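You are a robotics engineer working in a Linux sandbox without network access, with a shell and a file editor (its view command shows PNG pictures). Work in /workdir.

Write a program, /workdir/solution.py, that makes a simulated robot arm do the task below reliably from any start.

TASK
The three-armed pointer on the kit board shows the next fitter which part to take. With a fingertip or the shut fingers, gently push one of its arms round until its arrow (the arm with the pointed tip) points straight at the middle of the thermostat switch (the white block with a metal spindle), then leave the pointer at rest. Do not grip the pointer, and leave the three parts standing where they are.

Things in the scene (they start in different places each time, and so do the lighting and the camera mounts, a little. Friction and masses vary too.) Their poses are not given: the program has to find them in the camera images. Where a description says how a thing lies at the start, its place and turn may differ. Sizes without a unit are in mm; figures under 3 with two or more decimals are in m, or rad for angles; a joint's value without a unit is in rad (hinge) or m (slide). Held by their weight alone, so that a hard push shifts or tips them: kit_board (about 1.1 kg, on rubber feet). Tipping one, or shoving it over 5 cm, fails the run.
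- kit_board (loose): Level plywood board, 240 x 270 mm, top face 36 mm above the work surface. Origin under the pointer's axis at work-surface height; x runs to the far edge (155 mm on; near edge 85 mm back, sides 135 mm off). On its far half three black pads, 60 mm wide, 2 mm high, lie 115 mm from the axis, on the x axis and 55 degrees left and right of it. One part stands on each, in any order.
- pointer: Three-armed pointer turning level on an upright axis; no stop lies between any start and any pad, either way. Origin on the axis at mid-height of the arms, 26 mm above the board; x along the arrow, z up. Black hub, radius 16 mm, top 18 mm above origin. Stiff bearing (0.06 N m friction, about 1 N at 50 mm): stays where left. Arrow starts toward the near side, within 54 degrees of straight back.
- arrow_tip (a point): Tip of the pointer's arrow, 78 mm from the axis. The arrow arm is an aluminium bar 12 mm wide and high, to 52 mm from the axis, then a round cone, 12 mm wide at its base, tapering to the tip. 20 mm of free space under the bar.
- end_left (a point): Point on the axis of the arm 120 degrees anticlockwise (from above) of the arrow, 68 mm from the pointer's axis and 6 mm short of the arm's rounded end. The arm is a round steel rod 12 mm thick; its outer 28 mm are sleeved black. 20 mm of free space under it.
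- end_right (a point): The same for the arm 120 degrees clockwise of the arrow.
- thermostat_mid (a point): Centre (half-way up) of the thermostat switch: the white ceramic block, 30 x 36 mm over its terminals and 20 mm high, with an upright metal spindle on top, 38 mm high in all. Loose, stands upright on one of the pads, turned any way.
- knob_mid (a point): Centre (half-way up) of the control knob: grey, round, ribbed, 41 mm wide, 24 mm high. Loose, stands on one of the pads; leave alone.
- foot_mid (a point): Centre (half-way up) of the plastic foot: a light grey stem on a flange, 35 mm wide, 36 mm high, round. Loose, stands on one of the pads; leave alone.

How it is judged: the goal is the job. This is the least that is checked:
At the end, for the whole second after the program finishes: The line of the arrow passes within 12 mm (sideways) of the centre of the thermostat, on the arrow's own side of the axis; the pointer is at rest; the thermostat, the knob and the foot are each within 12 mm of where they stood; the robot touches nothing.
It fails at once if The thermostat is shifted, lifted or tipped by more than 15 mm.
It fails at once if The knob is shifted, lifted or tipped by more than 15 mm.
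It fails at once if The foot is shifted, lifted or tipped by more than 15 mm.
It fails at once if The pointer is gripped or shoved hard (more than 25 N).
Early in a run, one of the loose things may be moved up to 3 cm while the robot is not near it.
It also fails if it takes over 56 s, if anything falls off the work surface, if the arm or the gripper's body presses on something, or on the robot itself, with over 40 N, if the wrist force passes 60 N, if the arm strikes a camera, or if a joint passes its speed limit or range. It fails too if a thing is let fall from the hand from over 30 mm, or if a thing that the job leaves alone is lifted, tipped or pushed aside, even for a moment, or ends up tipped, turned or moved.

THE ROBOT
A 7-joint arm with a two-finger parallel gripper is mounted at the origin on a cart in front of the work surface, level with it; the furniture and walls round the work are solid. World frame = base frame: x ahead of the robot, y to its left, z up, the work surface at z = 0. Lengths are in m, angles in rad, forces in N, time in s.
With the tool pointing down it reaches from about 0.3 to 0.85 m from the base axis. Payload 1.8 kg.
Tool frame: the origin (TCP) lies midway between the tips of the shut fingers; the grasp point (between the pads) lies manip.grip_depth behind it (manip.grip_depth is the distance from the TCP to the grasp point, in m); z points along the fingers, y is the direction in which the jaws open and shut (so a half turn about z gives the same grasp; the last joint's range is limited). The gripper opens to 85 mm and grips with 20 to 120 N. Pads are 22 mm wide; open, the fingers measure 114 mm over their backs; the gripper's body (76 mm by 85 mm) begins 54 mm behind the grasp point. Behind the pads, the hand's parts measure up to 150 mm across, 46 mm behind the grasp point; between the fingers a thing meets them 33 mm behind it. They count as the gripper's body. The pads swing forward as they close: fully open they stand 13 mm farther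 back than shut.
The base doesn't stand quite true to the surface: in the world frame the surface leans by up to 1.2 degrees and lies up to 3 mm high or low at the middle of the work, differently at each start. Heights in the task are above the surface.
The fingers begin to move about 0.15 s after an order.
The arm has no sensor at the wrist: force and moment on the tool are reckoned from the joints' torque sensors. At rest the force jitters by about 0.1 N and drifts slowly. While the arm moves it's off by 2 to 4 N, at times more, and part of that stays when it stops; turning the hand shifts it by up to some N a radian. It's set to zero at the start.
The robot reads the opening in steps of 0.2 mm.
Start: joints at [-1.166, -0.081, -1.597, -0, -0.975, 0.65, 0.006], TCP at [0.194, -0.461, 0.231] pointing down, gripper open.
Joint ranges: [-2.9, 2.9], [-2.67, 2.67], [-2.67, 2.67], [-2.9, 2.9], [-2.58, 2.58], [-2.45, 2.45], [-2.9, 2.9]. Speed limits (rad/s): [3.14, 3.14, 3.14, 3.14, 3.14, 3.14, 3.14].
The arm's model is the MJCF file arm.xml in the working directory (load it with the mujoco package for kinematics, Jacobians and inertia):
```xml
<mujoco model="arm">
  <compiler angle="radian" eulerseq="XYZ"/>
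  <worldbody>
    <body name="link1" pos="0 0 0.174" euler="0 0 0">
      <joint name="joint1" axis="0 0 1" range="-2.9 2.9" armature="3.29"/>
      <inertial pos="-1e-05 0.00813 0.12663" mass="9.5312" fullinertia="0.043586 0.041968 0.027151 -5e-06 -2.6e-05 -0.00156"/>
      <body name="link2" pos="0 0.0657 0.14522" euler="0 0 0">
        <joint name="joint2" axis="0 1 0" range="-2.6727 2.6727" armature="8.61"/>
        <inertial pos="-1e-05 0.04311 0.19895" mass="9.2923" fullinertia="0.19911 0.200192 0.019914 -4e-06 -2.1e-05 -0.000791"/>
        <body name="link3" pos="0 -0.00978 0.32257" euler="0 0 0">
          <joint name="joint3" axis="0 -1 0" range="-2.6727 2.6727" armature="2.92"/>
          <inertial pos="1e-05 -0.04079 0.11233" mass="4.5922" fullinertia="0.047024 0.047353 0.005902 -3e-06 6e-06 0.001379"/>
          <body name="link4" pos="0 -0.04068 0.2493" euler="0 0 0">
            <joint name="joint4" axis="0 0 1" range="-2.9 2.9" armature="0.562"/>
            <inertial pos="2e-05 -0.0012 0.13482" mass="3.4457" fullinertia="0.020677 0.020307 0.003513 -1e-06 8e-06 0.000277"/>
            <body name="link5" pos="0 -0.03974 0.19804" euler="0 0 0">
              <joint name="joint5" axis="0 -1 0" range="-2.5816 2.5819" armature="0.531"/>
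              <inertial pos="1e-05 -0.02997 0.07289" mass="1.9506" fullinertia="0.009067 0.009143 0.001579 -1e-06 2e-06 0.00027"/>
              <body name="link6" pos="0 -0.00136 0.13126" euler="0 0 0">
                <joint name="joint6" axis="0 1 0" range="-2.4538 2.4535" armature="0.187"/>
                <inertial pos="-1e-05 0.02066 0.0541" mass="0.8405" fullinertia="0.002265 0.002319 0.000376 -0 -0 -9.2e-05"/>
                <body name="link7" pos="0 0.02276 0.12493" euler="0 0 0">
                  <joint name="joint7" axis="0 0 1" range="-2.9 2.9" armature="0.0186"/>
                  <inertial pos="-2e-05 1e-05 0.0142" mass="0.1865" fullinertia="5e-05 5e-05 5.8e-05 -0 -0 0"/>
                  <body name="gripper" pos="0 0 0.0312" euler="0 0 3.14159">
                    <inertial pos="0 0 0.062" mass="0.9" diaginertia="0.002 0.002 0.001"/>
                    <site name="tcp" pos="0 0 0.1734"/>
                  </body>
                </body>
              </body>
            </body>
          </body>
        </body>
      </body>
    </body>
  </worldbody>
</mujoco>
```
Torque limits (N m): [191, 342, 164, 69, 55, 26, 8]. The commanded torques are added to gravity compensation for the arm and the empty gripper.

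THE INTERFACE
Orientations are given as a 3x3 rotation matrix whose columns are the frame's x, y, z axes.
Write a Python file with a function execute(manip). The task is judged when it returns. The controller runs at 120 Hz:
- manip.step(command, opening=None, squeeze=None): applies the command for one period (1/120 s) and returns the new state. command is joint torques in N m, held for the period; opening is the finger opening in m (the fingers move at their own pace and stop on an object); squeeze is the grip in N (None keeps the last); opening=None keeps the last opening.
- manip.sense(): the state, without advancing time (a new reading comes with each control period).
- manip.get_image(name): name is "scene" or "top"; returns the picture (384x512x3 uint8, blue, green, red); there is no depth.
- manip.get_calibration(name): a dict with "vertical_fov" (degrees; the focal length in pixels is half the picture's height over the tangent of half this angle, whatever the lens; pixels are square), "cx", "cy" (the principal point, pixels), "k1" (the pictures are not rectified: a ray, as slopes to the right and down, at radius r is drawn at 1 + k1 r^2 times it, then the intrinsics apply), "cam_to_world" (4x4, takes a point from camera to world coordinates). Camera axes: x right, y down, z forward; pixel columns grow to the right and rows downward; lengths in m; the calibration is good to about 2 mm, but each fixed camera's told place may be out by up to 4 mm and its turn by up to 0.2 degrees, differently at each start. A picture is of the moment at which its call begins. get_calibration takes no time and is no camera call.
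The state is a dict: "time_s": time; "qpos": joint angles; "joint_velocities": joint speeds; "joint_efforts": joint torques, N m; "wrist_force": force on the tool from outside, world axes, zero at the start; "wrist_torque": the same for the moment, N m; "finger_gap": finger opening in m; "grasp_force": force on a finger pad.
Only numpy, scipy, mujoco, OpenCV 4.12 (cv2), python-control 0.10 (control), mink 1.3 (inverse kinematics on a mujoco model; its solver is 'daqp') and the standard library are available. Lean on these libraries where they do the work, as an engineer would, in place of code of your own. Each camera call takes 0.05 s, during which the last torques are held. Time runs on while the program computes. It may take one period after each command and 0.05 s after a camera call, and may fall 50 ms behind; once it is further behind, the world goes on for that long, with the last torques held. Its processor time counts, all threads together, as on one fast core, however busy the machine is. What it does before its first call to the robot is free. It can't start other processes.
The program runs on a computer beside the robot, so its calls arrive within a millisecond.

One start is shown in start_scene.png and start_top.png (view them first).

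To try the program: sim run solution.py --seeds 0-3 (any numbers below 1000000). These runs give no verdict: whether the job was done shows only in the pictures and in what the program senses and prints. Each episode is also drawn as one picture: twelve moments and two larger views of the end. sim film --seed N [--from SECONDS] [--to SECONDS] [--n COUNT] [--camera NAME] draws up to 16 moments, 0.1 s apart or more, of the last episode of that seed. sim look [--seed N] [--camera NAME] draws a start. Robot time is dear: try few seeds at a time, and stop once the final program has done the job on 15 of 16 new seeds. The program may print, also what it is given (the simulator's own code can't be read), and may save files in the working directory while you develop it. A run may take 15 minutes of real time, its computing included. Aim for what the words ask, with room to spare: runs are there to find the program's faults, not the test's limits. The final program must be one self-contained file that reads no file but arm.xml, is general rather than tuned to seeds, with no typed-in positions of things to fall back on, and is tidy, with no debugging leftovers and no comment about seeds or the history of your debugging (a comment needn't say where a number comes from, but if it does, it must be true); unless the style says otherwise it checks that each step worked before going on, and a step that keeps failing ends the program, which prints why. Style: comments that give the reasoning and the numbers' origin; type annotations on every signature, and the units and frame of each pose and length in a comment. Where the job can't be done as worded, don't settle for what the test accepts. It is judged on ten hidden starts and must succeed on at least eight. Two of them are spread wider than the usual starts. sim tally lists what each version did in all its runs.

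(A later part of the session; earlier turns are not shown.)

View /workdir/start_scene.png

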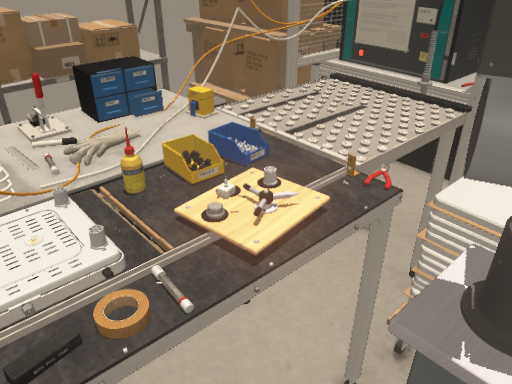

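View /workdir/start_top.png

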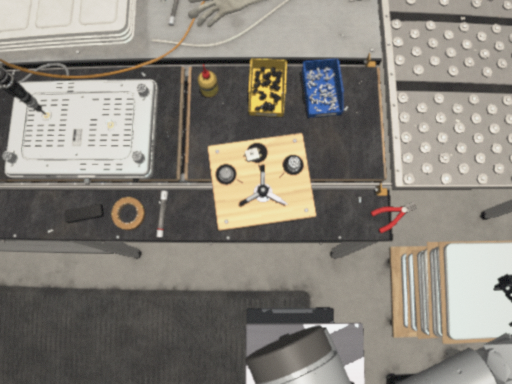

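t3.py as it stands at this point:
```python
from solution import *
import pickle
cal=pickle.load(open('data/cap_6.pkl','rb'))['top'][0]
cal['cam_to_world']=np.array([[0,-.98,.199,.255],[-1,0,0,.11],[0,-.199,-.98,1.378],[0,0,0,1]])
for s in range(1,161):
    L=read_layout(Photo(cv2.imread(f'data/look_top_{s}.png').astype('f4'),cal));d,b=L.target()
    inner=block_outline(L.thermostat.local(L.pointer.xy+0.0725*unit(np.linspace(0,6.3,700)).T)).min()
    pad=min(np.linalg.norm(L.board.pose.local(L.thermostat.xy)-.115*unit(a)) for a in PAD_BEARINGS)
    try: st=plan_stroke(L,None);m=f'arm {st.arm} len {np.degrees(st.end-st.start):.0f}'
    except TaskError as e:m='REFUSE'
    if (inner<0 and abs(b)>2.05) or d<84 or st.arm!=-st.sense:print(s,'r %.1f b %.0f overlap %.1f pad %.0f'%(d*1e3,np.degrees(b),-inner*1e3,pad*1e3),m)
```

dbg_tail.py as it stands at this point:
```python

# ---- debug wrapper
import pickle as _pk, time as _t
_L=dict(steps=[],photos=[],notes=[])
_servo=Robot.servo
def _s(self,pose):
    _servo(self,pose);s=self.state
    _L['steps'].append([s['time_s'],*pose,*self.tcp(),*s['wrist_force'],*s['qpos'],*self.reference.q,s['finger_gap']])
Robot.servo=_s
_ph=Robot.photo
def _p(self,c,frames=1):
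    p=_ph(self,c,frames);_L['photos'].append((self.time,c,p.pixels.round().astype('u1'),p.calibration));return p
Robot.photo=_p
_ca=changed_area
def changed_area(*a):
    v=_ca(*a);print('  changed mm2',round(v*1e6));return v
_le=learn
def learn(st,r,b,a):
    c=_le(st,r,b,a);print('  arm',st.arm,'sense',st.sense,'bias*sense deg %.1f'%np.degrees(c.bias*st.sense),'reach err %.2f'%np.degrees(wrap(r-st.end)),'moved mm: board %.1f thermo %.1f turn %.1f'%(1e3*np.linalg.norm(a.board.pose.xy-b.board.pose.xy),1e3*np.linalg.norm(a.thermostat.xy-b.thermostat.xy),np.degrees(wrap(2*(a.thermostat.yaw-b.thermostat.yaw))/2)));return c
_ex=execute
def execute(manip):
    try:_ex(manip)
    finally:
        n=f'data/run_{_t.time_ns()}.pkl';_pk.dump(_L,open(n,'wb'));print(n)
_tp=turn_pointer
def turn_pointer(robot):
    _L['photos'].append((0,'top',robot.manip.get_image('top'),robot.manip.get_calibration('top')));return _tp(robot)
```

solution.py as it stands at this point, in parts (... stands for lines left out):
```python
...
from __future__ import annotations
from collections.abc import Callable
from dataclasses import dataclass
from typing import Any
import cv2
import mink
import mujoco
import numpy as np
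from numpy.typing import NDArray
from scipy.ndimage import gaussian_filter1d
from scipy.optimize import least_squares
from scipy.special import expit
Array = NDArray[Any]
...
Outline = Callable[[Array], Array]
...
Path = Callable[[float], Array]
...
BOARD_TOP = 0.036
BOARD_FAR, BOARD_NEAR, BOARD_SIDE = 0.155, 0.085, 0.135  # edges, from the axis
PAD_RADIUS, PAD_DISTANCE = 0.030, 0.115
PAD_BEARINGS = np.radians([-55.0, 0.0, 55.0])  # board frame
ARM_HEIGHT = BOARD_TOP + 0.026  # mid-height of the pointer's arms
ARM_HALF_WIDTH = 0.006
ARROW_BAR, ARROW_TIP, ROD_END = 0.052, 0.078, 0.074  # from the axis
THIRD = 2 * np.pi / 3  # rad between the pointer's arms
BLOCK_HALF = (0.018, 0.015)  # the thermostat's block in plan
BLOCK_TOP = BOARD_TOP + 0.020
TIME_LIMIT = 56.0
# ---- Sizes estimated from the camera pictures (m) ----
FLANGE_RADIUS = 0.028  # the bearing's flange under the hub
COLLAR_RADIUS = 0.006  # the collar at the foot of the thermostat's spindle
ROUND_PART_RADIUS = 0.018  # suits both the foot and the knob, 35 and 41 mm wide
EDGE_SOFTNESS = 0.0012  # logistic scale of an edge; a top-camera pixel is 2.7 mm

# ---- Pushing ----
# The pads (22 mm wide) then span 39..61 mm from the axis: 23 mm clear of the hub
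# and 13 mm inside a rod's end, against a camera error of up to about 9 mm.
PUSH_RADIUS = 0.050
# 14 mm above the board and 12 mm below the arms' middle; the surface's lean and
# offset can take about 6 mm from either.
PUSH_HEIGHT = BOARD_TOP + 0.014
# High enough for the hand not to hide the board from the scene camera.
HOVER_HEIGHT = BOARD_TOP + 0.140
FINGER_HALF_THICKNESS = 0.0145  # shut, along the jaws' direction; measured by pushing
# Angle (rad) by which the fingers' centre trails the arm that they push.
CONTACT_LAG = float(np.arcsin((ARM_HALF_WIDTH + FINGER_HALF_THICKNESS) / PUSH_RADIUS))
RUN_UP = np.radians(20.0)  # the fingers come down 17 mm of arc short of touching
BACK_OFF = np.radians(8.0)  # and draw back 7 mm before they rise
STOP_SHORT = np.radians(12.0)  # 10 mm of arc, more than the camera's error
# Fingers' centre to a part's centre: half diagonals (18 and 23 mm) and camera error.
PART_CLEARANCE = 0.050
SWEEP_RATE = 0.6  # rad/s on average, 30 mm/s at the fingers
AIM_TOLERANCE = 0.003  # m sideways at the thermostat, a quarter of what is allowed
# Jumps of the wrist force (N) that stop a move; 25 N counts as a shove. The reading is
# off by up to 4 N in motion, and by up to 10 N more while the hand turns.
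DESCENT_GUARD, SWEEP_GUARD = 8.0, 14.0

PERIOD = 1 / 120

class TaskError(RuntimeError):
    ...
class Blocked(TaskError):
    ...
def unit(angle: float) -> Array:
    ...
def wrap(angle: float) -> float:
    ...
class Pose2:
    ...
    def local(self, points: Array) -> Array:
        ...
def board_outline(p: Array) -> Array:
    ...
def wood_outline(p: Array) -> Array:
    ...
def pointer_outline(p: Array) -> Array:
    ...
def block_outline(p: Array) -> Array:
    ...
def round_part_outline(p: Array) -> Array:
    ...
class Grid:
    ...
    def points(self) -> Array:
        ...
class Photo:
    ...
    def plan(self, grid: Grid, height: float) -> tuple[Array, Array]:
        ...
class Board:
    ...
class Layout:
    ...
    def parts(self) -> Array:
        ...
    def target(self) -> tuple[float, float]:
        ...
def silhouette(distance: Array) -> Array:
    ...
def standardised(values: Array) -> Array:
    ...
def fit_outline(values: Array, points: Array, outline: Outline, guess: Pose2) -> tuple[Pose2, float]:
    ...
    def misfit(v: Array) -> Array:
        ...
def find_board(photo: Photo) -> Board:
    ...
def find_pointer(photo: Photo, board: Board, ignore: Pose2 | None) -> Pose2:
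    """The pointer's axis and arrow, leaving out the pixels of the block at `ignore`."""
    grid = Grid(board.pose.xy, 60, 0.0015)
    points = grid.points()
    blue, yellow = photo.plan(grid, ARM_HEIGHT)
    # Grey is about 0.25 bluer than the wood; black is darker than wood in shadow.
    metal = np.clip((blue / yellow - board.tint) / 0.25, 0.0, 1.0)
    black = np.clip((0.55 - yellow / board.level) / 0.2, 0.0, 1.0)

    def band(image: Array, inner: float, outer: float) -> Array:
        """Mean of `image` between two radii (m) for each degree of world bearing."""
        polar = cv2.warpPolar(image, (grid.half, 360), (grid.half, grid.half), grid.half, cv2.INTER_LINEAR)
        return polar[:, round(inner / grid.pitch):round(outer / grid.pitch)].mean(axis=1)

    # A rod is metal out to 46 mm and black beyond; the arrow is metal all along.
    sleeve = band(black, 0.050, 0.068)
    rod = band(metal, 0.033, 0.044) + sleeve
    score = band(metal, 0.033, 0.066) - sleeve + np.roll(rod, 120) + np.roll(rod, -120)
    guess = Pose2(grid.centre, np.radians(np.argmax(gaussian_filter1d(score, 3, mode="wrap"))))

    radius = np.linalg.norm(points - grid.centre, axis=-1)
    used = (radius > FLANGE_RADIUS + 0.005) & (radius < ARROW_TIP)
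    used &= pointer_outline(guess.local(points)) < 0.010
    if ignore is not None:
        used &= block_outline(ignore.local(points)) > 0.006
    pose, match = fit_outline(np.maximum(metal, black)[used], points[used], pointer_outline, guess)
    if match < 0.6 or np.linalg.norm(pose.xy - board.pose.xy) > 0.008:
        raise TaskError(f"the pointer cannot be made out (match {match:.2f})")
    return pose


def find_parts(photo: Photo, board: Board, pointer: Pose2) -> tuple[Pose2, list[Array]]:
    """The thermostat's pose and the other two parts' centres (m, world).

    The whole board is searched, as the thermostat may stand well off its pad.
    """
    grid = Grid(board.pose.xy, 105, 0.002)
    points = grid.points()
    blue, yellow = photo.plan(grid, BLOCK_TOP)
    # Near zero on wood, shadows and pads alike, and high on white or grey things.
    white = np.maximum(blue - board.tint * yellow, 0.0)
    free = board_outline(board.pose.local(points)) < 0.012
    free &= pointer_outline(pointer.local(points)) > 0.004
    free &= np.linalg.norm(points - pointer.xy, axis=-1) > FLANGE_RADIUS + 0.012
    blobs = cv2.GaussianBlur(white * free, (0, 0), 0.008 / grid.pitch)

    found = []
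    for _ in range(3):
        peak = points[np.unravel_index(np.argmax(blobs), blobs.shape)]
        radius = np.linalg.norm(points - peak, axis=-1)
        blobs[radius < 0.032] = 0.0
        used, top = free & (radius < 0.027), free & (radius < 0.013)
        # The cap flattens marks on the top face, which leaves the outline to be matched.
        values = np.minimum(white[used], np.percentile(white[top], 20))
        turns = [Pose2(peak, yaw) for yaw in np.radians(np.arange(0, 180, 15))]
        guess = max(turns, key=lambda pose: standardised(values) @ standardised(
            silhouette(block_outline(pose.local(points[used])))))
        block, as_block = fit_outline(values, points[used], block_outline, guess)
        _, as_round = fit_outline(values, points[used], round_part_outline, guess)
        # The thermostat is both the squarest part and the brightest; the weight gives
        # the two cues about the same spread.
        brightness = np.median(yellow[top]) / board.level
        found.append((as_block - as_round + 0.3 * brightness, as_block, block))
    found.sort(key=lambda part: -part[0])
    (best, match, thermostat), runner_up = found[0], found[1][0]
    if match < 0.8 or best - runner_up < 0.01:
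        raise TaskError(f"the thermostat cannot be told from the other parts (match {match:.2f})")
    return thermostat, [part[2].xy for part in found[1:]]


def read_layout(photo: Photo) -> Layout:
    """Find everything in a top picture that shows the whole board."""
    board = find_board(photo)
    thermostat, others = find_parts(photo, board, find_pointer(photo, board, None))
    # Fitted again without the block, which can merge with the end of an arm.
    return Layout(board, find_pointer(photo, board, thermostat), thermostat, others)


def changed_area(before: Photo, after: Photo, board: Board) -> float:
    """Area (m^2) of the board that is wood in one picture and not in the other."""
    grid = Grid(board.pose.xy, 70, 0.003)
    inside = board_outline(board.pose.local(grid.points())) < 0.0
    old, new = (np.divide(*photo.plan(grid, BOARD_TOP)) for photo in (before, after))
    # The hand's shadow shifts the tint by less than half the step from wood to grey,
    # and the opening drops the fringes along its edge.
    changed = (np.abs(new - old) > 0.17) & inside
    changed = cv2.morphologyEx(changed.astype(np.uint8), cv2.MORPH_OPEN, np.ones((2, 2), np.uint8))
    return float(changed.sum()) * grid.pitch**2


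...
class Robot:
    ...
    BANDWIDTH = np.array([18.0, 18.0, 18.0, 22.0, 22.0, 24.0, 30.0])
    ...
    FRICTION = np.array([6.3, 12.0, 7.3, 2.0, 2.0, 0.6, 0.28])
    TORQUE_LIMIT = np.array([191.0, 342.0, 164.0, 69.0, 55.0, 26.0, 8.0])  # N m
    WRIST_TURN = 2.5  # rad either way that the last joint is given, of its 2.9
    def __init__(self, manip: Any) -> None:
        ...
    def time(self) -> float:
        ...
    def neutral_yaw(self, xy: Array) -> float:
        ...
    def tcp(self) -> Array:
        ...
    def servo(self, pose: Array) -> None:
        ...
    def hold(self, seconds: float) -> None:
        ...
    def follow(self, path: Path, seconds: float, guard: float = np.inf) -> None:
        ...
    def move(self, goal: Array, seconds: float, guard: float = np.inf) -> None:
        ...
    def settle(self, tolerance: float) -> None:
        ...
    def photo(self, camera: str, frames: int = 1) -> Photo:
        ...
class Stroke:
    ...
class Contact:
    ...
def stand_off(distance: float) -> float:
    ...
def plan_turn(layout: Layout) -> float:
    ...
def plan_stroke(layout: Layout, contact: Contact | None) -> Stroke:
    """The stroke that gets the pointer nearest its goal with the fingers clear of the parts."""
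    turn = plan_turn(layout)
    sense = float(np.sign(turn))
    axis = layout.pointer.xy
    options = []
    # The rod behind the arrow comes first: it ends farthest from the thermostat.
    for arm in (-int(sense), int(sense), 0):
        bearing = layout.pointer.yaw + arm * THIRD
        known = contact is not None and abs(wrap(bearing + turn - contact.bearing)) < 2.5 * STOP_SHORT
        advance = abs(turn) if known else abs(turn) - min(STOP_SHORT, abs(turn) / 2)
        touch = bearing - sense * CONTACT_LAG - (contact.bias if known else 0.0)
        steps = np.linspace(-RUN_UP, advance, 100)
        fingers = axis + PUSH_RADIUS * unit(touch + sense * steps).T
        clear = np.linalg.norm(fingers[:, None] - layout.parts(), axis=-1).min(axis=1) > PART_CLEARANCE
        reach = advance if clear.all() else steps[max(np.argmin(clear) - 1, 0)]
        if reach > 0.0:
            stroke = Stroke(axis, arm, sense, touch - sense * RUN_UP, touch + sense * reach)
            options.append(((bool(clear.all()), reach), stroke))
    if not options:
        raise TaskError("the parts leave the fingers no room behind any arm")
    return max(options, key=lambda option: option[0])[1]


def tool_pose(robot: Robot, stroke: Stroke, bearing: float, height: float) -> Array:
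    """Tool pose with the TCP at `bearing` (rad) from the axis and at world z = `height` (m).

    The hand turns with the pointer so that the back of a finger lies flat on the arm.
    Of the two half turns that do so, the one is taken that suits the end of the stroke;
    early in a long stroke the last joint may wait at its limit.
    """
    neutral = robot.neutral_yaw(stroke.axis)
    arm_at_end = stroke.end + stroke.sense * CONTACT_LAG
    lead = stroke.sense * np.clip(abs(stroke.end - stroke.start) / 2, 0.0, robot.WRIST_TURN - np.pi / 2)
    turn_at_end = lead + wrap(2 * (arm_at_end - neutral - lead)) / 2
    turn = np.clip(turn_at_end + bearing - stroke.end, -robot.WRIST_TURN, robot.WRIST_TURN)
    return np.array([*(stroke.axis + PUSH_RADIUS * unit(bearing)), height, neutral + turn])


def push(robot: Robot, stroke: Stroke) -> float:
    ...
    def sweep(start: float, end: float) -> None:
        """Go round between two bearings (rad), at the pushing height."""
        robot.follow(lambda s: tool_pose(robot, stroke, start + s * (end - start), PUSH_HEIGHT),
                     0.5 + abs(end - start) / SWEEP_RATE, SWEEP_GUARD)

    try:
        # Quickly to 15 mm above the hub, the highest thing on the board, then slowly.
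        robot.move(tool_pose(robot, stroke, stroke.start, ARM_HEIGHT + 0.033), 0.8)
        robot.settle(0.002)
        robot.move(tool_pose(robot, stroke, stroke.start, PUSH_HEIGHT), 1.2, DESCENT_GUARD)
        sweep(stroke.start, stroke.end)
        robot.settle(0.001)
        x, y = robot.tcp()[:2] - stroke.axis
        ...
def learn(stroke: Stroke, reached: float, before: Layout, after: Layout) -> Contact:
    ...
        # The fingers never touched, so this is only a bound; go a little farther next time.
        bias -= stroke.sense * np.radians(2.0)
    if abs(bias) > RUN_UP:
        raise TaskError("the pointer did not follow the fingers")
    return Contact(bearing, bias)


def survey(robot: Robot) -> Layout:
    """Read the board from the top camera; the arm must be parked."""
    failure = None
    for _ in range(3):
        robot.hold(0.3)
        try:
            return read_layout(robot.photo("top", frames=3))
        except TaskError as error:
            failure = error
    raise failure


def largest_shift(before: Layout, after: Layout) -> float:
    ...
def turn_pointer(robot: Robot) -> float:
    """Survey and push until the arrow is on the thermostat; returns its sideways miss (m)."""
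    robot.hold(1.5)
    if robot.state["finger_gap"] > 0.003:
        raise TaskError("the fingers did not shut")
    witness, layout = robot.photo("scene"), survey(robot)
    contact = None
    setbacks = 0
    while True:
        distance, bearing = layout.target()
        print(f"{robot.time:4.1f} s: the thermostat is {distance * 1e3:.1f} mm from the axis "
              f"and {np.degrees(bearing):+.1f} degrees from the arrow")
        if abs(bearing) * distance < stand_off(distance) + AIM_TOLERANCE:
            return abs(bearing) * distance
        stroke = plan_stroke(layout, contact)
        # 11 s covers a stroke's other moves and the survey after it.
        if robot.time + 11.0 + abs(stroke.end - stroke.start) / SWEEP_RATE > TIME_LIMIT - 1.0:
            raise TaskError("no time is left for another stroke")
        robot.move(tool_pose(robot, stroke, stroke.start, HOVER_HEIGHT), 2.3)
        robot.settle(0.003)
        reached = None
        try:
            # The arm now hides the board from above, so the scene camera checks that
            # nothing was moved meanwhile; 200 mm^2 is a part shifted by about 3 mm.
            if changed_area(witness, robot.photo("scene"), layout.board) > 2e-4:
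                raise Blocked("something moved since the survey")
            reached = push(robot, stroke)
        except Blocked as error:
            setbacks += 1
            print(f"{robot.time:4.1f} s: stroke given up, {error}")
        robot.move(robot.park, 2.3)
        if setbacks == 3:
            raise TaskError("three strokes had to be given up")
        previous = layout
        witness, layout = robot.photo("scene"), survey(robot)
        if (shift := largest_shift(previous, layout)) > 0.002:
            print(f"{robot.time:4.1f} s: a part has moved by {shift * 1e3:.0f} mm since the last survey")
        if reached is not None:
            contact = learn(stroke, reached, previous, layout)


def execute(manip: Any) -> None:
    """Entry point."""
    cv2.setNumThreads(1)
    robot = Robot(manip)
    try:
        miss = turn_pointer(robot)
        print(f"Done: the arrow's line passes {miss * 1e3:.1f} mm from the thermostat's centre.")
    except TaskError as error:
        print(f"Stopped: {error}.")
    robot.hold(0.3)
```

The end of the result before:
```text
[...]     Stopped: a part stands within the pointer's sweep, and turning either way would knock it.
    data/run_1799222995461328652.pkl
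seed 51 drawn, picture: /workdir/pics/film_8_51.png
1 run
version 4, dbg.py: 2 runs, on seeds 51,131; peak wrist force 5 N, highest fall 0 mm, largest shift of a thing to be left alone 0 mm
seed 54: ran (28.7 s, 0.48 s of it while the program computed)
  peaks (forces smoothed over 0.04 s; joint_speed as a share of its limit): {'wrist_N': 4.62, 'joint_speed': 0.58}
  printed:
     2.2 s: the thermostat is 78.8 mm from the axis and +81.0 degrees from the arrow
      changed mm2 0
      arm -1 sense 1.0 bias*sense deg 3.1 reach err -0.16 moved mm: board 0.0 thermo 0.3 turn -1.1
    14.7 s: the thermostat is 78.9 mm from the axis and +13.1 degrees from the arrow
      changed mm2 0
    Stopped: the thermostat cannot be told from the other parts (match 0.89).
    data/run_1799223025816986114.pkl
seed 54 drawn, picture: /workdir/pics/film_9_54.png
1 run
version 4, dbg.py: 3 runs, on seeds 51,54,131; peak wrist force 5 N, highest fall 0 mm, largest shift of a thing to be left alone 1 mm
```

```bash
cd /workdir; cat > show.py <<'E'
from solution import *
import pickle,sys,glob
fs=sorted(glob.glob('data/run_*'))[-int(sys.argv[1]):];ims=[]
for f in fs:
    P=pickle.load(open(f,'rb'))['photos'];tops=[p for p in P if p[1]=='top']
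    ph=Photo(tops[-1][2].astype('f4'),tops[-1][3]);b=find_board(ph);g=Grid(b.pose.xy+.035*unit(b.pose.yaw),240,.00065)
    def v(p,h): 
        q=Photo(p[2].astype('f4'),p[3]);bl,ye=q.plan(g,h);return np.dstack([bl,ye,ye])[::-1,::-1].transpose(1,0,2).clip(0,255).astype('u1')
    ims.append(np.vstack([v(tops[0],.059),v(tops[-1],.059)]))
cv2.imwrite('/tmp/a.png',np.hstack(ims))
E
python show.py 3
```

View /tmp/a.png

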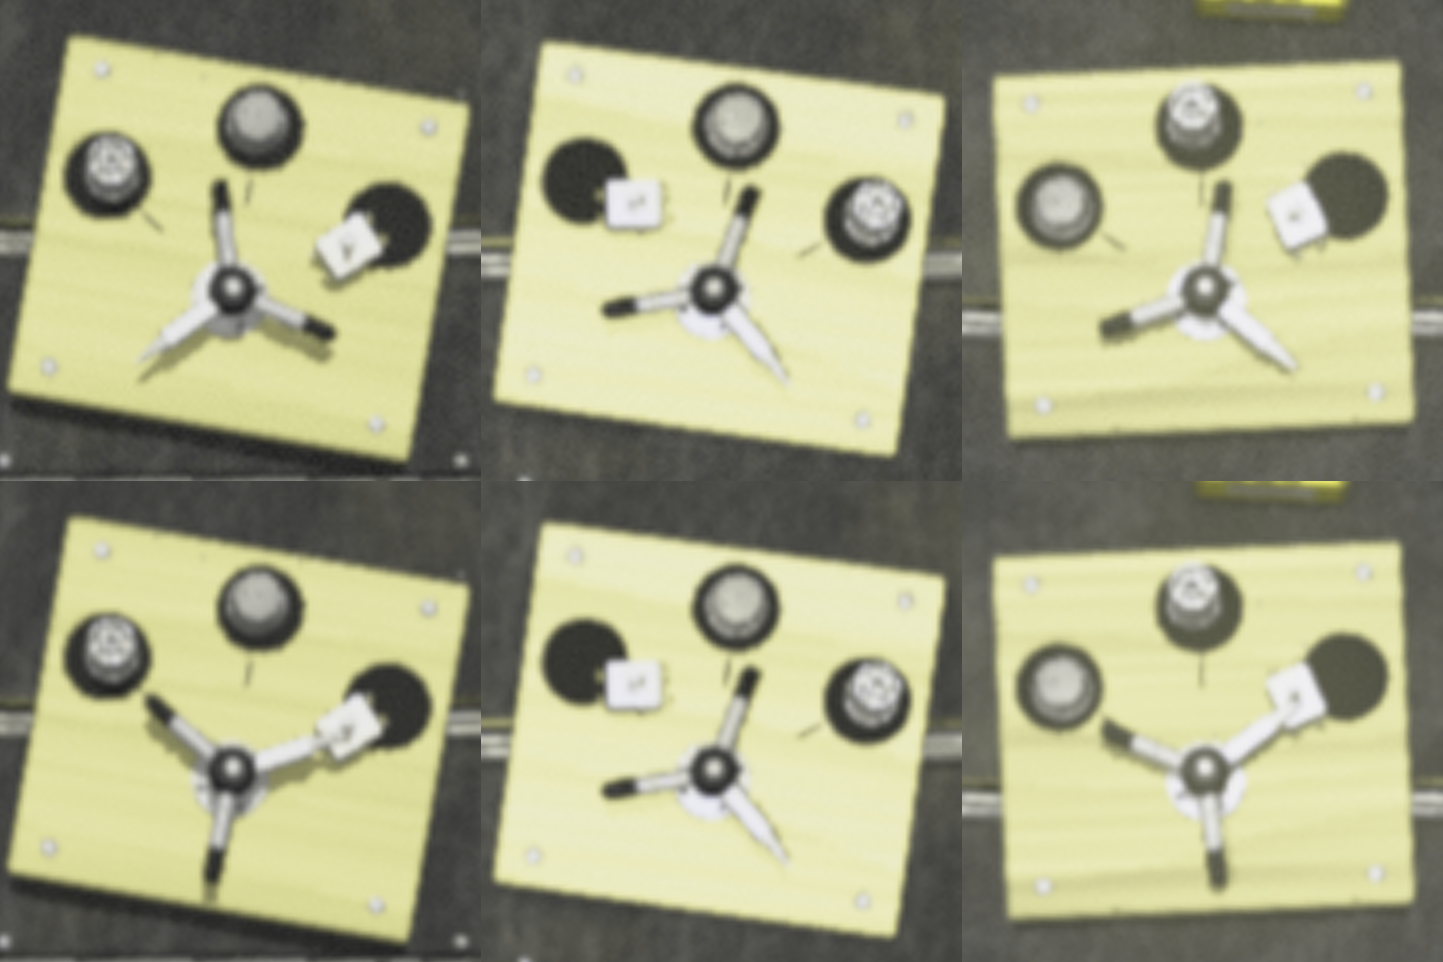

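```bash
cd /workdir; python - <<'E'
s=open('solution.py').read()
def rep(a,b):
    global s
    assert s.count(a)==1,a
    s=s.replace(a,b)
a=s.index("def find_parts");b=s.index("def changed_area")
s=s[:a]+'''def fit_block(white: Array, points: Array, centre: Array) -> tuple[Pose2, float, float]:
    """Fit the block to the blob of `white` near `centre` (m, world, as are `points`).

    Returns its pose, its match, and the match of a round part in its place.
    """
    # Twice, since a blob that an arm partly covers has its peak off centre.
    for _ in range(2):
        radius = np.linalg.norm(points - centre, axis=-1)
        window = points[radius < 0.027]
        # The cap flattens marks on the top face, which leaves the outline to be matched.
        values = np.minimum(white[radius < 0.027], np.percentile(white[radius < 0.013], 20))
        turns = [Pose2(centre, yaw) for yaw in np.radians(np.arange(0, 180, 15))]
        models = np.array([standardised(silhouette(block_outline(pose.local(window)))) for pose in turns])
        block, as_block = fit_outline(values, window, block_outline, turns[np.argmax(models @ values)])
        if np.linalg.norm(block.xy - centre) > 0.010:
            break
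        centre = block.xy
    return block, as_block, fit_outline(values, window, round_part_outline, block)[1]


def find_parts(photo: Photo, board: Board, pointer: Pose2, last: Pose2 | None) -> tuple[Pose2, list[Array]]:
    """The thermostat's pose and the other two parts' centres (m, world).

    The whole board is searched, as the thermostat may stand well off its pad. `last` is
    where it was seen before, which identifies it when the arrow hides its corners.
    """
    grid = Grid(board.pose.xy, 105, 0.002)
    points = grid.points()
    blue, yellow = photo.plan(grid, BLOCK_TOP)
    # Near zero on wood, shadows and pads alike, and high on white or grey things.
    white = np.maximum(blue - board.tint * yellow, 0.0)
    free = board_outline(board.pose.local(points)) < 0.012
    free &= pointer_outline(pointer.local(points)) > 0.004
    free &= np.linalg.norm(points - pointer.xy, axis=-1) > FLANGE_RADIUS + 0.012
    blobs = cv2.GaussianBlur(white * free, (0, 0), 0.008 / grid.pitch) * free

    found = []
    for _ in range(3):
        peak = points[np.unravel_index(np.argmax(blobs), blobs.shape)]
        radius = np.linalg.norm(points - peak, axis=-1)
        blobs[radius < 0.032] = 0.0
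        near = free & (radius < 0.040)
        block, as_block, as_round = fit_block(white[near], points[near], peak)
        # The thermostat is both the squarest part and the brightest; the weight gives
        # the two cues about the same spread.
        brightness = np.median(yellow[free & (radius < 0.013)]) / board.level
        unmoved = last is not None and np.linalg.norm(block.xy - last.xy) < 0.010
        found.append((as_block - as_round + 0.3 * brightness + unmoved, as_block, block))
    found.sort(key=lambda part: -part[0])
    (best, match, thermostat), runner_up = found[0], found[1][0]
    if match < 0.8 or best - runner_up < 0.01:
        raise TaskError(f"the thermostat cannot be told from the other parts (match {match:.2f})")
    return thermostat, [part[2].xy for part in found[1:]]


def read_layout(photo: Photo, previous: Layout | None) -> Layout:
    """Find everything in a top picture that shows the whole board."""
    board = find_board(photo)
    last = previous.thermostat if previous else None
    thermostat, others = find_parts(photo, board, find_pointer(photo, board, last), last)
    # Fitted again without the block, which can merge with the end of an arm.
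    return Layout(board, find_pointer(photo, board, thermostat), thermostat, others)


'''+s[b:]
rep("def survey(robot: Robot)","def survey(robot: Robot, previous: Layout | None)")
rep('frames=3))','frames=3), previous)')
rep('survey(robot)\n    contact','survey(robot, None)\n    contact')
rep('survey(robot)\n        if','survey(robot, previous)\n        if')
open('solution.py','w').write(s)
E
cat > t4.py <<'E'
import solution,pickle,glob,vis,time
src=open('solution.py').read().replace("    if match < 0.8 or best","    LOG.append((match,best-runner_up))\n    if match < 0.8 or best").replace("    if match < 0.6 or","    LOG2.append((match,np.linalg.norm(pose.xy - board.pose.xy)))\n    if match < 0.6 or")
LOG=[];LOG2=[];exec(src)
cal=pickle.load(open('data/cap_6.pkl','rb'))['top'][0]
cal['cam_to_world']=np.array([[0,-.98,.199,.255],[-1,0,0,.11],[0,-.199,-.98,1.378],[0,0,0,1]])
for s in range(1,161):
    p=cv2.imread(f'data/look_top_{s}.png').astype('f4');t=time.time();L=read_layout(Photo(p,cal),None);t=time.time()-t
    b,sb,tint,lev=vis.find_board(p,cal);pt,sp,f=vis.find_pointer(p,cal,b,tint,lev)
    T=sorted(vis.fit_parts(p,cal,b,pt,tint,lev),key=lambda x:x[2]-x[1])[0][0]
    if np.linalg.norm(T.xy-L.thermostat.xy)>.001:print(s,'diff',T,L.thermostat)
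print(t,np.percentile(LOG,[0,2,10,50],axis=0),np.argsort(np.array(LOG)[:,1])[:5]+1,np.percentile(LOG2,[0,2,50,98,100],axis=0))
for f in sorted(glob.glob('data/run_*')):
    L=None;o=[]
    for p in pickle.load(open(f,'rb'))['photos']:
        if p[1]=='top':
            L=read_layout(Photo(p[2].astype('f4'),p[3]),L);d,b=L.target();o.append('%.1f/%.1f(%.2f %.2f)'%(d*1e3,d*b*1e3,*LOG[-1]))
    print(o)
E
python t4.py
```

```text
0.06569457054138184 [[0.92700819 0.02648731]
 [0.94566406 0.06894636]
 [0.95279127 0.09566292]
 [0.97130204 0.1322327 ]] [154  94 111 137 134] [[8.03674271e-01 6.12574918e-05]
 [8.58846768e-01 1.80722229e-04]
 [9.16974204e-01 7.88692898e-04]
 [9.56376154e-01 2.56187774e-03]
 [9.72625008e-01 3.48337819e-03]]
['132.5/357.0(0.98 0.12)', '132.1/10.7(0.98 1.12)', '132.0/-0.7(0.98 1.11)']
['78.3/-229.0(0.97 0.17)', '79.7/-29.2(0.98 1.18)', '79.7/-17.2(0.99 1.15)', '81.9/-0.6(0.99 1.16)', '81.5/-29.4(0.98 1.17)']
['85.9/-233.2(0.98 0.11)', '85.7/-3.1(0.98 1.10)', '85.6/-0.4(0.98 1.11)']
['83.6/241.8(0.97 0.19)', '83.6/241.8(0.97 1.18)', '82.7/21.7(0.97 1.17)', '83.2/12.2(0.97 1.16)', '83.3/4.3(0.98 1.19)']
['79.3/-246.2(0.97 0.11)', '79.3/-246.2(0.97 1.11)']
['78.8/111.4(0.98 0.13)', '78.8/111.4(0.98 1.13)', '78.9/18.1(0.98 1.11)', '78.8/5.5(0.98 1.13)', '78.8/5.5(0.98 1.13)', '78.8/5.5(0.98 1.13)']
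```

```bash
cd /workdir; cat solution.py dbg_tail.py > dbg.py; sim run dbg.py --seeds 200-204; sim tally | tail -2; cat > t5.py <<'E'
from solution import *
import pickle,glob
for f in sorted(glob.glob('data/run_*'))[3:]:
    D=pickle.load(open(f,'rb'));T=[p for p in D['photos'] if p[1]=='top'];L=[read_layout(Photo(p[2].astype('f4'),p[3]),None) for p in T[:2]]
    A=np.array(D['steps']);F=A[0,8:11].copy();B=F.copy();g=[]
    for a in A: F+=.5*(a[8:11]-F);B+=(F-B)/120;g.append(np.linalg.norm(F-B))
    g=np.array(g);z=A[:,3];dz=np.gradient(z)
    print('early shift %.1f'%(largest_shift(*L)*1e3),'guard sweep %.1f descent %.1f'%(g[z<.0501].max(initial=0),g[(z<.094)&(dz<0)].max(initial=0)), 'err low %.1f'%(1e3*np.linalg.norm(A[:,5:8]-A[:,1:4],axis=1)[z<.08].max(initial=0)))
E
python t5.py; python show.py 5
```

View /tmp/a.png

```text
seed 200: ran (19.99 s, 0.34 s of it while the program computed)
  peaks (forces smoothed over 0.04 s; joint_speed as a share of its limit): {'wrist_N': 4.63, 'joint_speed': 0.47}
  printed:
     2.2 s: the thermostat is 102.3 mm from the axis and -169.4 degrees from the arrow
      changed mm2 297
     4.8 s: stroke given up, something moved since the survey
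     7.8 s: the thermostat is 102.3 mm from the axis and -169.3 degrees from the arrow
      changed mm2 297
    10.4 s: stroke given up, something moved since the survey
    13.4 s: the thermostat is 102.4 mm from the axis and -169.4 degrees from the arrow
      changed mm2 342
    16.0 s: stroke given up, something moved since the survey
    Stopped: three strokes had to be given up.
    data/run_1799223113657015232.pkl
seed 201: ran (3.93 s, 0.08 s of it while the program computed)
  peaks (forces smoothed over 0.04 s; joint_speed as a share of its limit): {'wrist_N': 4.63, 'joint_speed': 0.23}
  printed:
     2.2 s: the thermostat is 70.7 mm from the axis and +178.8 degrees from the arrow
    Stopped: a part stands within the pointer's sweep, and turning either way would knock it.
    data/run_1799223101102731053.pkl
seed 202: ran (30.07 s, 0.34 s of it while the program computed)
  peaks (forces smoothed over 0.04 s; joint_speed as a share of its limit): {'wrist_N': 4.63, 'joint_speed': 0.67}
  printed:
     2.2 s: the thermostat is 115.0 mm from the axis and +166.6 degrees from the arrow
      changed mm2 0
      arm -1 sense 1.0 bias*sense deg 0.4 reach err -0.24 moved mm: board 0.1 thermo 0.0 turn 0.1
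    17.3 s: the thermostat is 114.7 mm from the axis and +11.8 degrees from the arrow
      changed mm2 0
      arm -1 sense 1.0 bias*sense deg 0.5 reach err -0.16 moved mm: board 0.0 thermo 0.0 turn -0.0
    28.3 s: the thermostat is 114.6 mm from the axis and +0.2 degrees from the arrow
    Done: the arrow's line passes 0.3 mm from the thermostat's centre.
    data/run_1799223118887743184.pkl
seed 203: ran (27.85 s, 0.34 s of it while the program computed)
  peaks (forces smoothed over 0.04 s; joint_speed as a share of its limit): {'wrist_N': 4.62, 'joint_speed': 0.36}
  printed:
     2.2 s: the thermostat is 138.5 mm from the axis and -94.0 degrees from the arrow
      changed mm2 0
      arm 1 sense -1.0 bias*sense deg 4.0 reach err 0.57 moved mm: board 0.1 thermo 0.0 turn 0.0
    15.2 s: the thermostat is 138.3 mm from the axis and -8.4 degrees from the arrow
      changed mm2 0
      arm 1 sense -1.0 bias*sense deg 3.8 reach err 0.27 moved mm: board 0.0 thermo 0.0 turn -0.0
    26.1 s: the thermostat is 138.2 mm from the axis and -0.4 degrees from the arrow
    Done: the arrow's line passes 1.1 mm from the thermostat's centre.
    data/run_1799223117318974242.pkl
seed 204: ran (51.65 s, 0.62 s of it while the program computed)
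  peaks (forces smoothed over 0.04 s; joint_speed as a share of its limit): {'wrist_N': 4.63, 'joint_speed': 0.72}
  printed:
     2.2 s: the thermostat is 102.8 mm from the axis and +172.4 degrees from the arrow
      changed mm2 0
      arm -1 sense 1.0 bias*sense deg 1.4 reach err -0.62 moved mm: board 0.0 thermo 0.0 turn 0.1
    17.5 s: the thermostat is 102.2 mm from the axis and +11.2 degrees from the arrow
      changed mm2 0
      arm -1 sense 1.0 bias*sense deg 4.3 reach err -0.51 moved mm: board 0.0 thermo 0.1 turn 0.1
    28.4 s: the thermostat is 102.2 mm from the axis and -2.3 degrees from the arrow
      changed mm2 0
      arm -1 sense -1.0 bias*sense deg -7.1 reach err 0.89 moved mm: board 0.0 thermo 0.0 turn 0.2
    39.1 s: the thermostat is 102.2 mm from the axis and -1.7 degrees from the arrow
      changed mm2 0
      arm -1 sense -1.0 bias*sense deg -4.8 reach err 0.12 moved mm: board 0.0 thermo 0.1 turn -0.4
    49.7 s: the thermostat is 102.3 mm from the axis and +2.2 degrees from the arrow
    Stopped: no time is left for another stroke.
    data/run_1799223137088959272.pkl
seed 200 drawn, picture: /workdir/pics/film_14_200.png
seed 201 drawn, picture: /workdir/pics/film_14_201.png
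seed 202 drawn, picture: /workdir/pics/film_14_202.png
seed 203 drawn, picture: /workdir/pics/film_14_203.png
seed 204 drawn, picture: /workdir/pics/film_14_204.png
5 run
version 5, dbg.py: 5 runs, on seeds 200-204; peak wrist force 5 N, highest fall 0 mm, largest shift of a thing to be left alone 0 mm
The program as it stands hasn't run.
early shift 0.1 guard sweep 4.8 descent 1.5 err low 2.7
early shift 0.2 guard sweep 0.0 descent 0.0 err low 0.0
early shift 0.1 guard sweep 4.1 descent 2.1 err low 2.6
early shift 0.1 guard sweep 0.0 descent 0.0 err low 0.0
early shift 0.1 guard sweep 0.0 descent 0.0 err low 0.0
early shift 0.2 guard sweep 5.1 descent 2.0 err low 2.4
early shift 0.4 guard sweep 4.9 descent 1.6 err low 3.2
early shift 0.1 guard sweep 4.1 descent 2.3 err low 3.0
```

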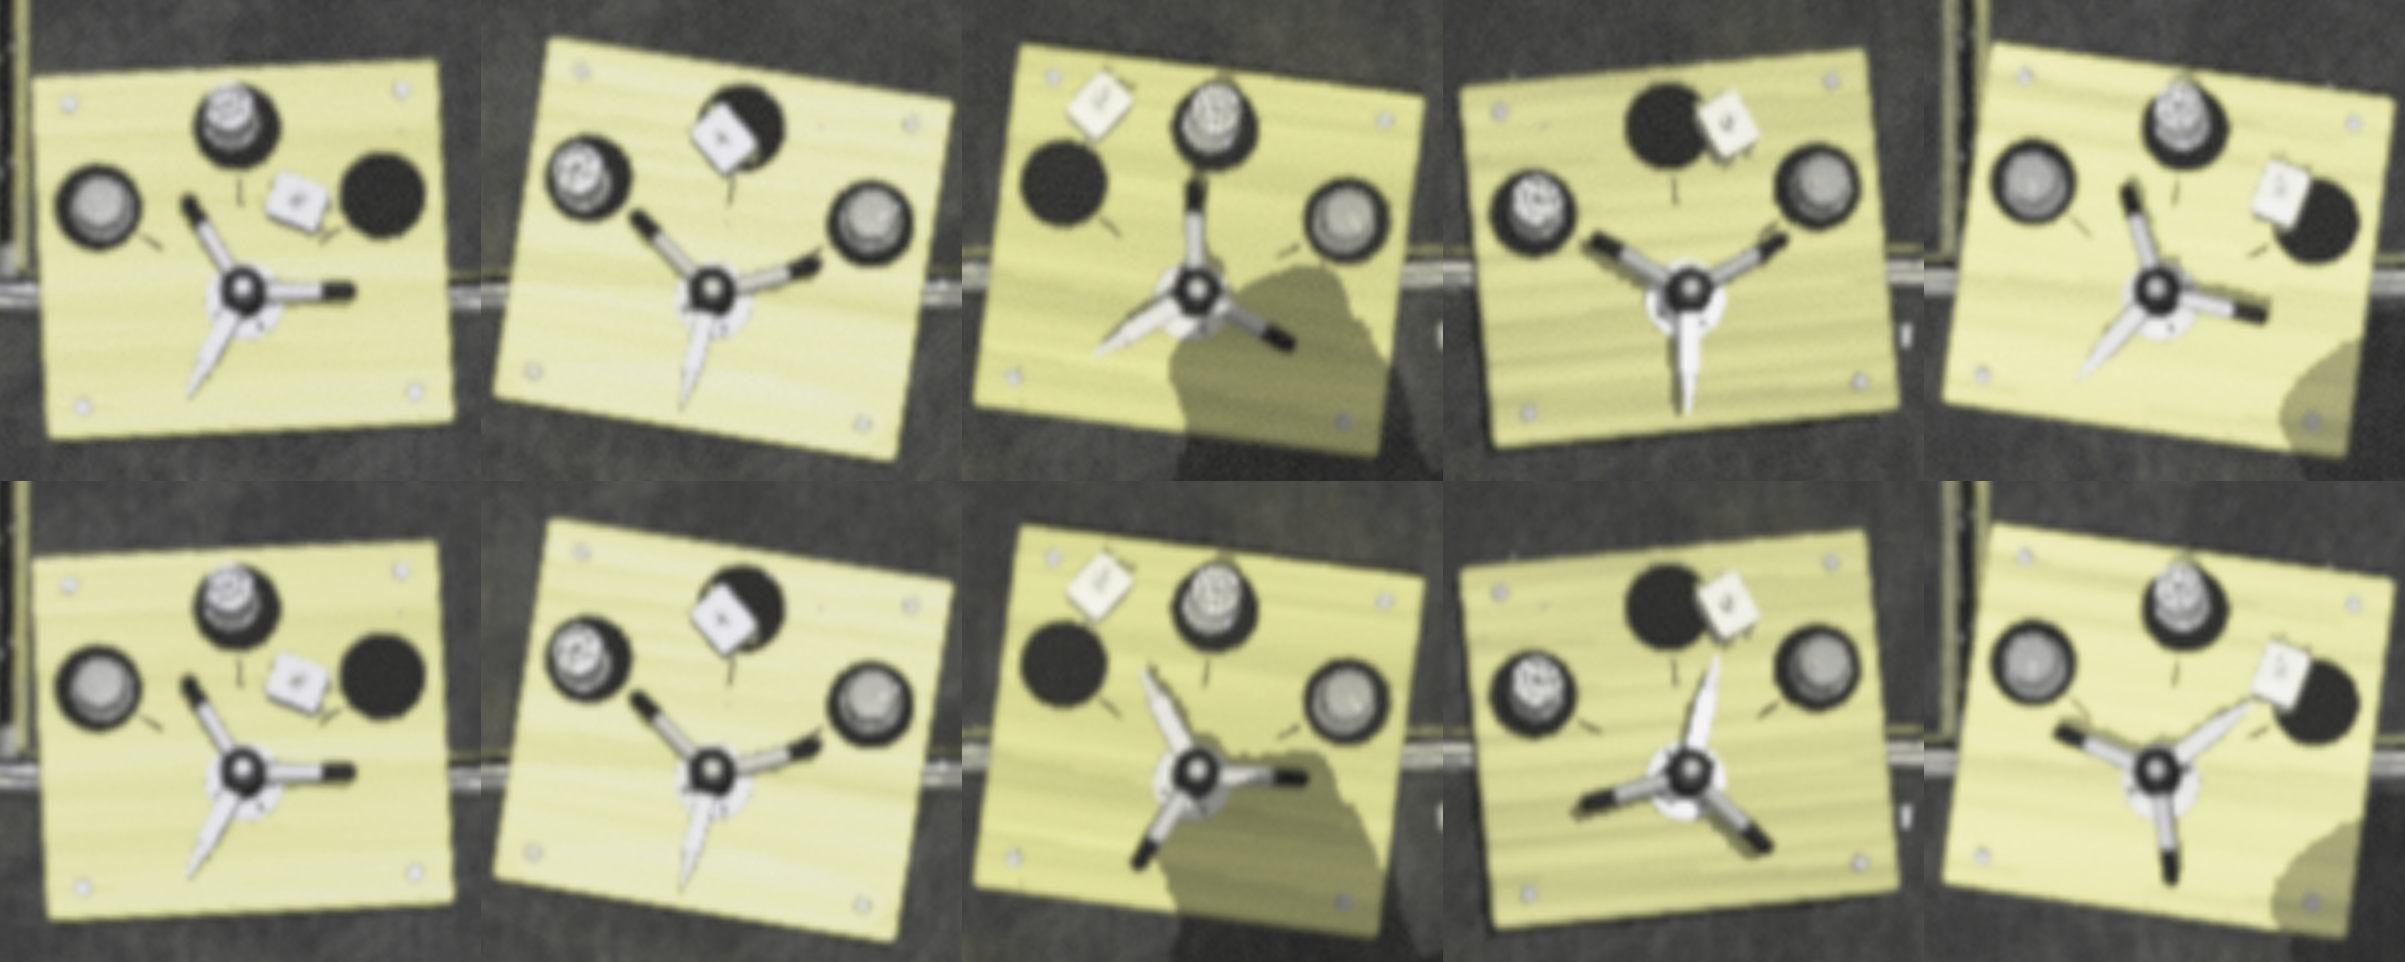

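```bash
cd /workdir; cat > t6.py <<'E'
from solution import *
import pickle
D=pickle.load(open('data/run_1799223113657015232.pkl','rb'));P=[(p[1],Photo(p[2].astype('f4'),p[3])) for p in D['photos']]
b=find_board(P[0][1]);S=[p for c,p in P if c=='scene'];g=Grid(b.pose.xy,70,.003)
o=[np.dstack([x[0],x[1],x[1]]) for x in (s.plan(g,BOARD_TOP) for s in S[:2])]
d=abs(o[0][...,0]/o[0][...,1]-o[1][...,0]/o[1][...,1]);o.append(np.dstack([d*750,d*750,(board_outline(b.pose.local(g.points()))<0)*100]))
cv2.imwrite('/tmp/a.png',cv2.resize(np.hstack(o).clip(0,255).astype('u1'),None,fx=4,fy=4))
for f in ['data/run_1799223137088959272.pkl','data/run_1799223118887743184.pkl']:
  D=pickle.load(open(f,'rb'));A=np.array(D['steps']);T=[p for p in D['photos'] if p[1]=='top'][1:]
  L=[read_layout(Photo(p[2].astype('f4'),p[3]),None) for p in T]
  for k in range(len(T)-1):
    m=(A[:,0]>T[k][0])&(A[:,0]<T[k+1][0])&(A[:,3]<.0501);a=A[m];ax=L[k].pointer.xy
    be=np.degrees(np.unwrap(np.arctan2(*(a[:,5:7]-ax).T[::-1])));br=np.degrees(np.unwrap(np.arctan2(*(a[:,1:3]-ax).T[::-1])))
    print(k,'axis',ax.round(4),'ref',br.min().round(1),br.max().round(1),'act',be.min().round(1),be.max().round(1),'j7 end',a[-1,17].round(2),'ptr',np.degrees(L[k+1].pointer.yaw).round(1))
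E
python t6.py
```

View /tmp/a.png

```text
0 axis [0.5162 0.2051] ref -27.2 153.2 act -27.6 152.6 j7 end 0.65 ptr -61.8
1 axis [0.5166 0.2046] ref 132.6 163.8 act 132.3 163.3 j7 end 0.45 ptr -48.3
2 axis [0.5166 0.2047] ref -150.6 -128.3 act -149.8 -128.3 j7 end 0.13 ptr -48.9
3 axis [0.5166 0.2047] ref -153.5 -131.8 act -153.4 -131.8 j7 end 0.18 ptr -52.8
0 axis [ 0.5102 -0.0085] ref 15.8 190.4 act 15.9 190.2 j7 end -0.48 ptr -25.2
1 axis [ 0.5105 -0.0085] ref 170.2 202.0 act 170.0 201.8 j7 end -0.7 ptr -13.5
```

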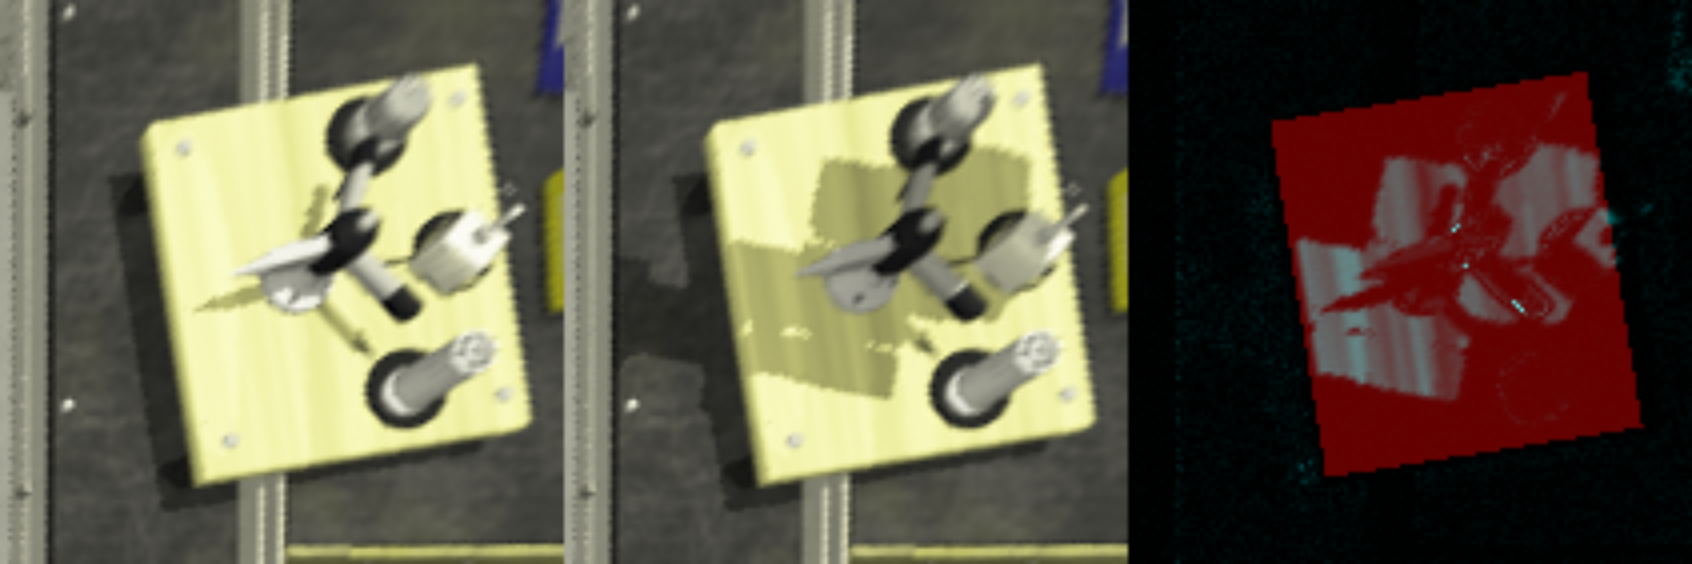

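```bash
cd /workdir; python - <<'E'
s=open('solution.py').read()
def rep(a,b):
    global s
    assert s.count(a)==1,a
    s=s.replace(a,b)
a=s.index("# The pads (22 mm wide)");b=s.index("# 14 mm above")
s=s[:a]+'''# The fingers then stay about 25 mm clear of the hub and touch a rod 56 mm from the axis,
# 12 mm inside its rounded end, against a camera error of up to about 9 mm.
PUSH_RADIUS = 0.053
'''+s[b:]
a=s.index("FINGER_HALF_THICKNESS =");b=s.index("# Fingers' centre to")
s=s[:a]+'''FINGER_HALF_WIDTH = 0.011  # of a pad
FINGER_HALF_THICKNESS = 0.0145  # shut, along the jaws' direction; measured by pushing
# The hand is turned this far (rad) ahead of the arm that it pushes, so that the contact
# is always the finger's outer corner: the longest lever, and the same one every time.
SKEW = np.radians(12.0)
# Angle (rad) by which the fingers' centre then trails that arm.
CONTACT_LAG = float(np.arcsin(
    (ARM_HALF_WIDTH + FINGER_HALF_THICKNESS * np.cos(SKEW) + FINGER_HALF_WIDTH * np.sin(SKEW)) / PUSH_RADIUS))
RUN_UP = np.radians(19.0)  # the fingers come down 18 mm of arc short of touching
BACK_OFF = np.radians(8.0)  # and draw back 7 mm before they rise
STOP_SHORT = np.radians(9.0)  # 9 mm of arc at the contact, the camera's largest error
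SAME_PLACE = np.radians(30.0)  # a measured camera error is trusted this far round the axis
'''+s[b:]
rep("< 2.5 * STOP_SHORT","< SAME_PLACE")
rep("30 mm/s at the fingers","32 mm/s at the fingers")
rep("AIM_TOLERANCE = 0.003  # m sideways at the thermostat, a quarter of what is allowed","AIM_TOLERANCE = 0.003  # m sideways at the thermostat, a quarter of what is allowed")
rep('''    The hand turns with the pointer so that the back of a finger lies flat on the arm.
    Of the two half turns that do so,''','''    The hand turns with the pointer so that the same corner of a finger stays on the arm.
    Of the two half turns that do so,''')
rep("arm_at_end = stroke.end + stroke.sense * CONTACT_LAG","yaw_at_end = stroke.end + stroke.sense * (CONTACT_LAG + SKEW)")
rep("(arm_at_end - neutral","(yaw_at_end - neutral")
a=s.index("def learn");b=s.index("def survey")
s=s[:a]+'''def learn(stroke: Stroke, reached: float, layout: Layout) -> Contact:
    """Compare where the pushed arm now stands with the bearing (rad) the fingers reached.

    If they stopped before touching it, the next stroke simply carries on from there.
    """
    bearing = layout.pointer.yaw + stroke.arm * THIRD
    bias = wrap(bearing - reached - stroke.sense * CONTACT_LAG)
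    if abs(bias) > RUN_UP:
        raise TaskError("the pointer did not follow the fingers")
    return Contact(bearing, bias)


'''+s[b:]
rep("learn(stroke, reached, previous, layout)","learn(stroke, reached, layout)")
a=s.index("    inside = board_outline(board.pose");b=s.index("    changed = cv2.morph")
s=s[:a]+'''    points = board.pose.local(grid.points())
    old, new = (np.divide(*photo.plan(grid, BOARD_TOP)) for photo in (before, after))
    # The hand's shadow changes the tint of over-exposed wood, so a cell counts only if it
    # is clearly greyer than lit wood in one picture. The opening drops fringes of edges.
    greyer = np.maximum(old, new)
    lit_wood = np.median(greyer[wood_outline(points) < 0.0])
    changed = (np.abs(new - old) > 0.13) & (greyer > lit_wood + 0.12) & (board_outline(points) < 0.0)
'''+s[b:]
rep('''            # nothing was moved meanwhile; 200 mm^2 is a part shifted by about 3 mm.
            if changed_area(''','''            # nothing was moved meanwhile; 200 mm^2 is a part shifted by about 3 mm.
            # Only one thing is moved, and early, so after a setback the check has had its use.
            if setbacks == 0 and changed_area(''')
rep('''        robot.settle(0.001)
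''','''        robot.hold(0.3)
        robot.settle(0.001)
''')
rep('''        # 11 s covers a stroke's other moves and the survey after it.
        if robot.time + 11.0''','''        # 11 s covers a stroke's other moves and the survey after it.
        if robot.time + 11.0''')
open('solution.py','w').write(s)
d=open('dbg_tail.py').read()
a=d.index("def learn");b=d.index("_ex=execute")
d=d[:a]+'''def learn(st,r,a):
    c=_le(st,r,a);print('  arm',st.arm,'sense',st.sense,'bias*sense deg %.1f'%np.degrees(c.bias*st.sense),'reach err %.2f'%np.degrees(wrap(r-st.end)));return c
'''+d[b:]
open('dbg_tail.py','w').write(d)
E
cat > t7.py <<'E'
from solution import *
import pickle,glob
for f in sorted(glob.glob('data/run_*')):
    D=pickle.load(open(f,'rb'));P=[(p[1],Photo(p[2].astype('f4'),p[3])) for p in D['photos']]
    b=find_board([p for c,p in P if c=='top'][0]);S=[p for c,p in P if c=='scene']
    o=[round(1e6*changed_area(S[i],S[i+1],b)) for i in range(0,len(S)-1,2)]
    if len(S)<2: continue
    # synthetic moves: whole picture by 3 px (~7 mm), and the thermostat alone by 5 px
    sh=Photo(np.roll(S[1].pixels,3,axis=1),S[1].calibration)
    L=read_layout([p for c,p in P if c=='top'][0],None);c=S[1].calibration
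    p=np.linalg.inv(c['cam_to_world'])@[*L.thermostat.xy,.048,1];fo=192/np.tan(np.radians(c['vertical_fov'])/2);u,v=(p[:2]/p[2]*fo+[c['cx'],c['cy']]).astype(int)
    q=S[1].pixels.copy();q[v-11:v+11,u-7:u+17]=S[1].pixels[v-11:v+11,u-12:u+12]
    print(o,'board moved',round(1e6*changed_area(S[0],sh,b)),'part moved',round(1e6*changed_area(S[0],Photo(q,c),b)))
cal=pickle.load(open('data/cap_6.pkl','rb'))['top'][0]
cal['cam_to_world']=np.array([[0,-.98,.199,.255],[-1,0,0,.11],[0,-.199,-.98,1.378],[0,0,0,1]]);mn=1;n={}
for s in range(1,161):
    L=read_layout(Photo(cv2.imread(f'data/look_top_{s}.png').astype('f4'),cal),None);mn=min(mn,*np.linalg.norm(np.array(L.others)-L.pointer.xy,axis=1))
    seq=[];ct=None
    try:
        while abs(L.target()[1])*L.target()[0]>stand_off(L.target()[0])+AIM_TOLERANCE:
            st=plan_stroke(L,ct);seq.append(st.arm*int(st.sense))
            L=Layout(L.board,Pose2(L.pointer.xy,st.end+st.sense*CONTACT_LAG-st.arm*THIRD),L.thermostat,L.others);ct=learn(st,st.end,L)
    except TaskError as e: seq.append(str(e)[:20])
    n.setdefault(tuple(seq),[]).append(s)
print(mn,{k:(len(v),v[:8]) for k,v in n.items()})
E
python t7.py
```

```text
[0, 0] board moved 4608 part moved 1098
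[0, 0, 0, 0] board moved 4761 part moved 2322
[0, 0] board moved 6057 part moved 1026
[0, 0, 0] board moved 6408 part moved 1692
[0, 0] board moved 6237 part moved 1332
[36, 0, 36] board moved 3186 part moved 270
[0, 0] board moved 6426 part moved 1296
[0, 0] board moved 8433 part moved 2088
[0, 0, 0, 0] board moved 4743 part moved 1404
0.10797398953838343 {(-1, -1): (148, [1, 2, 3, 4, 5, 7, 8, 9]), ('a part stands within',): (5, [6, 23, 67, 72, 136]), (0, -1, -1): (5, [37, 51, 96, 131, 142]), (0, 0): (2, [42, 128])}
```

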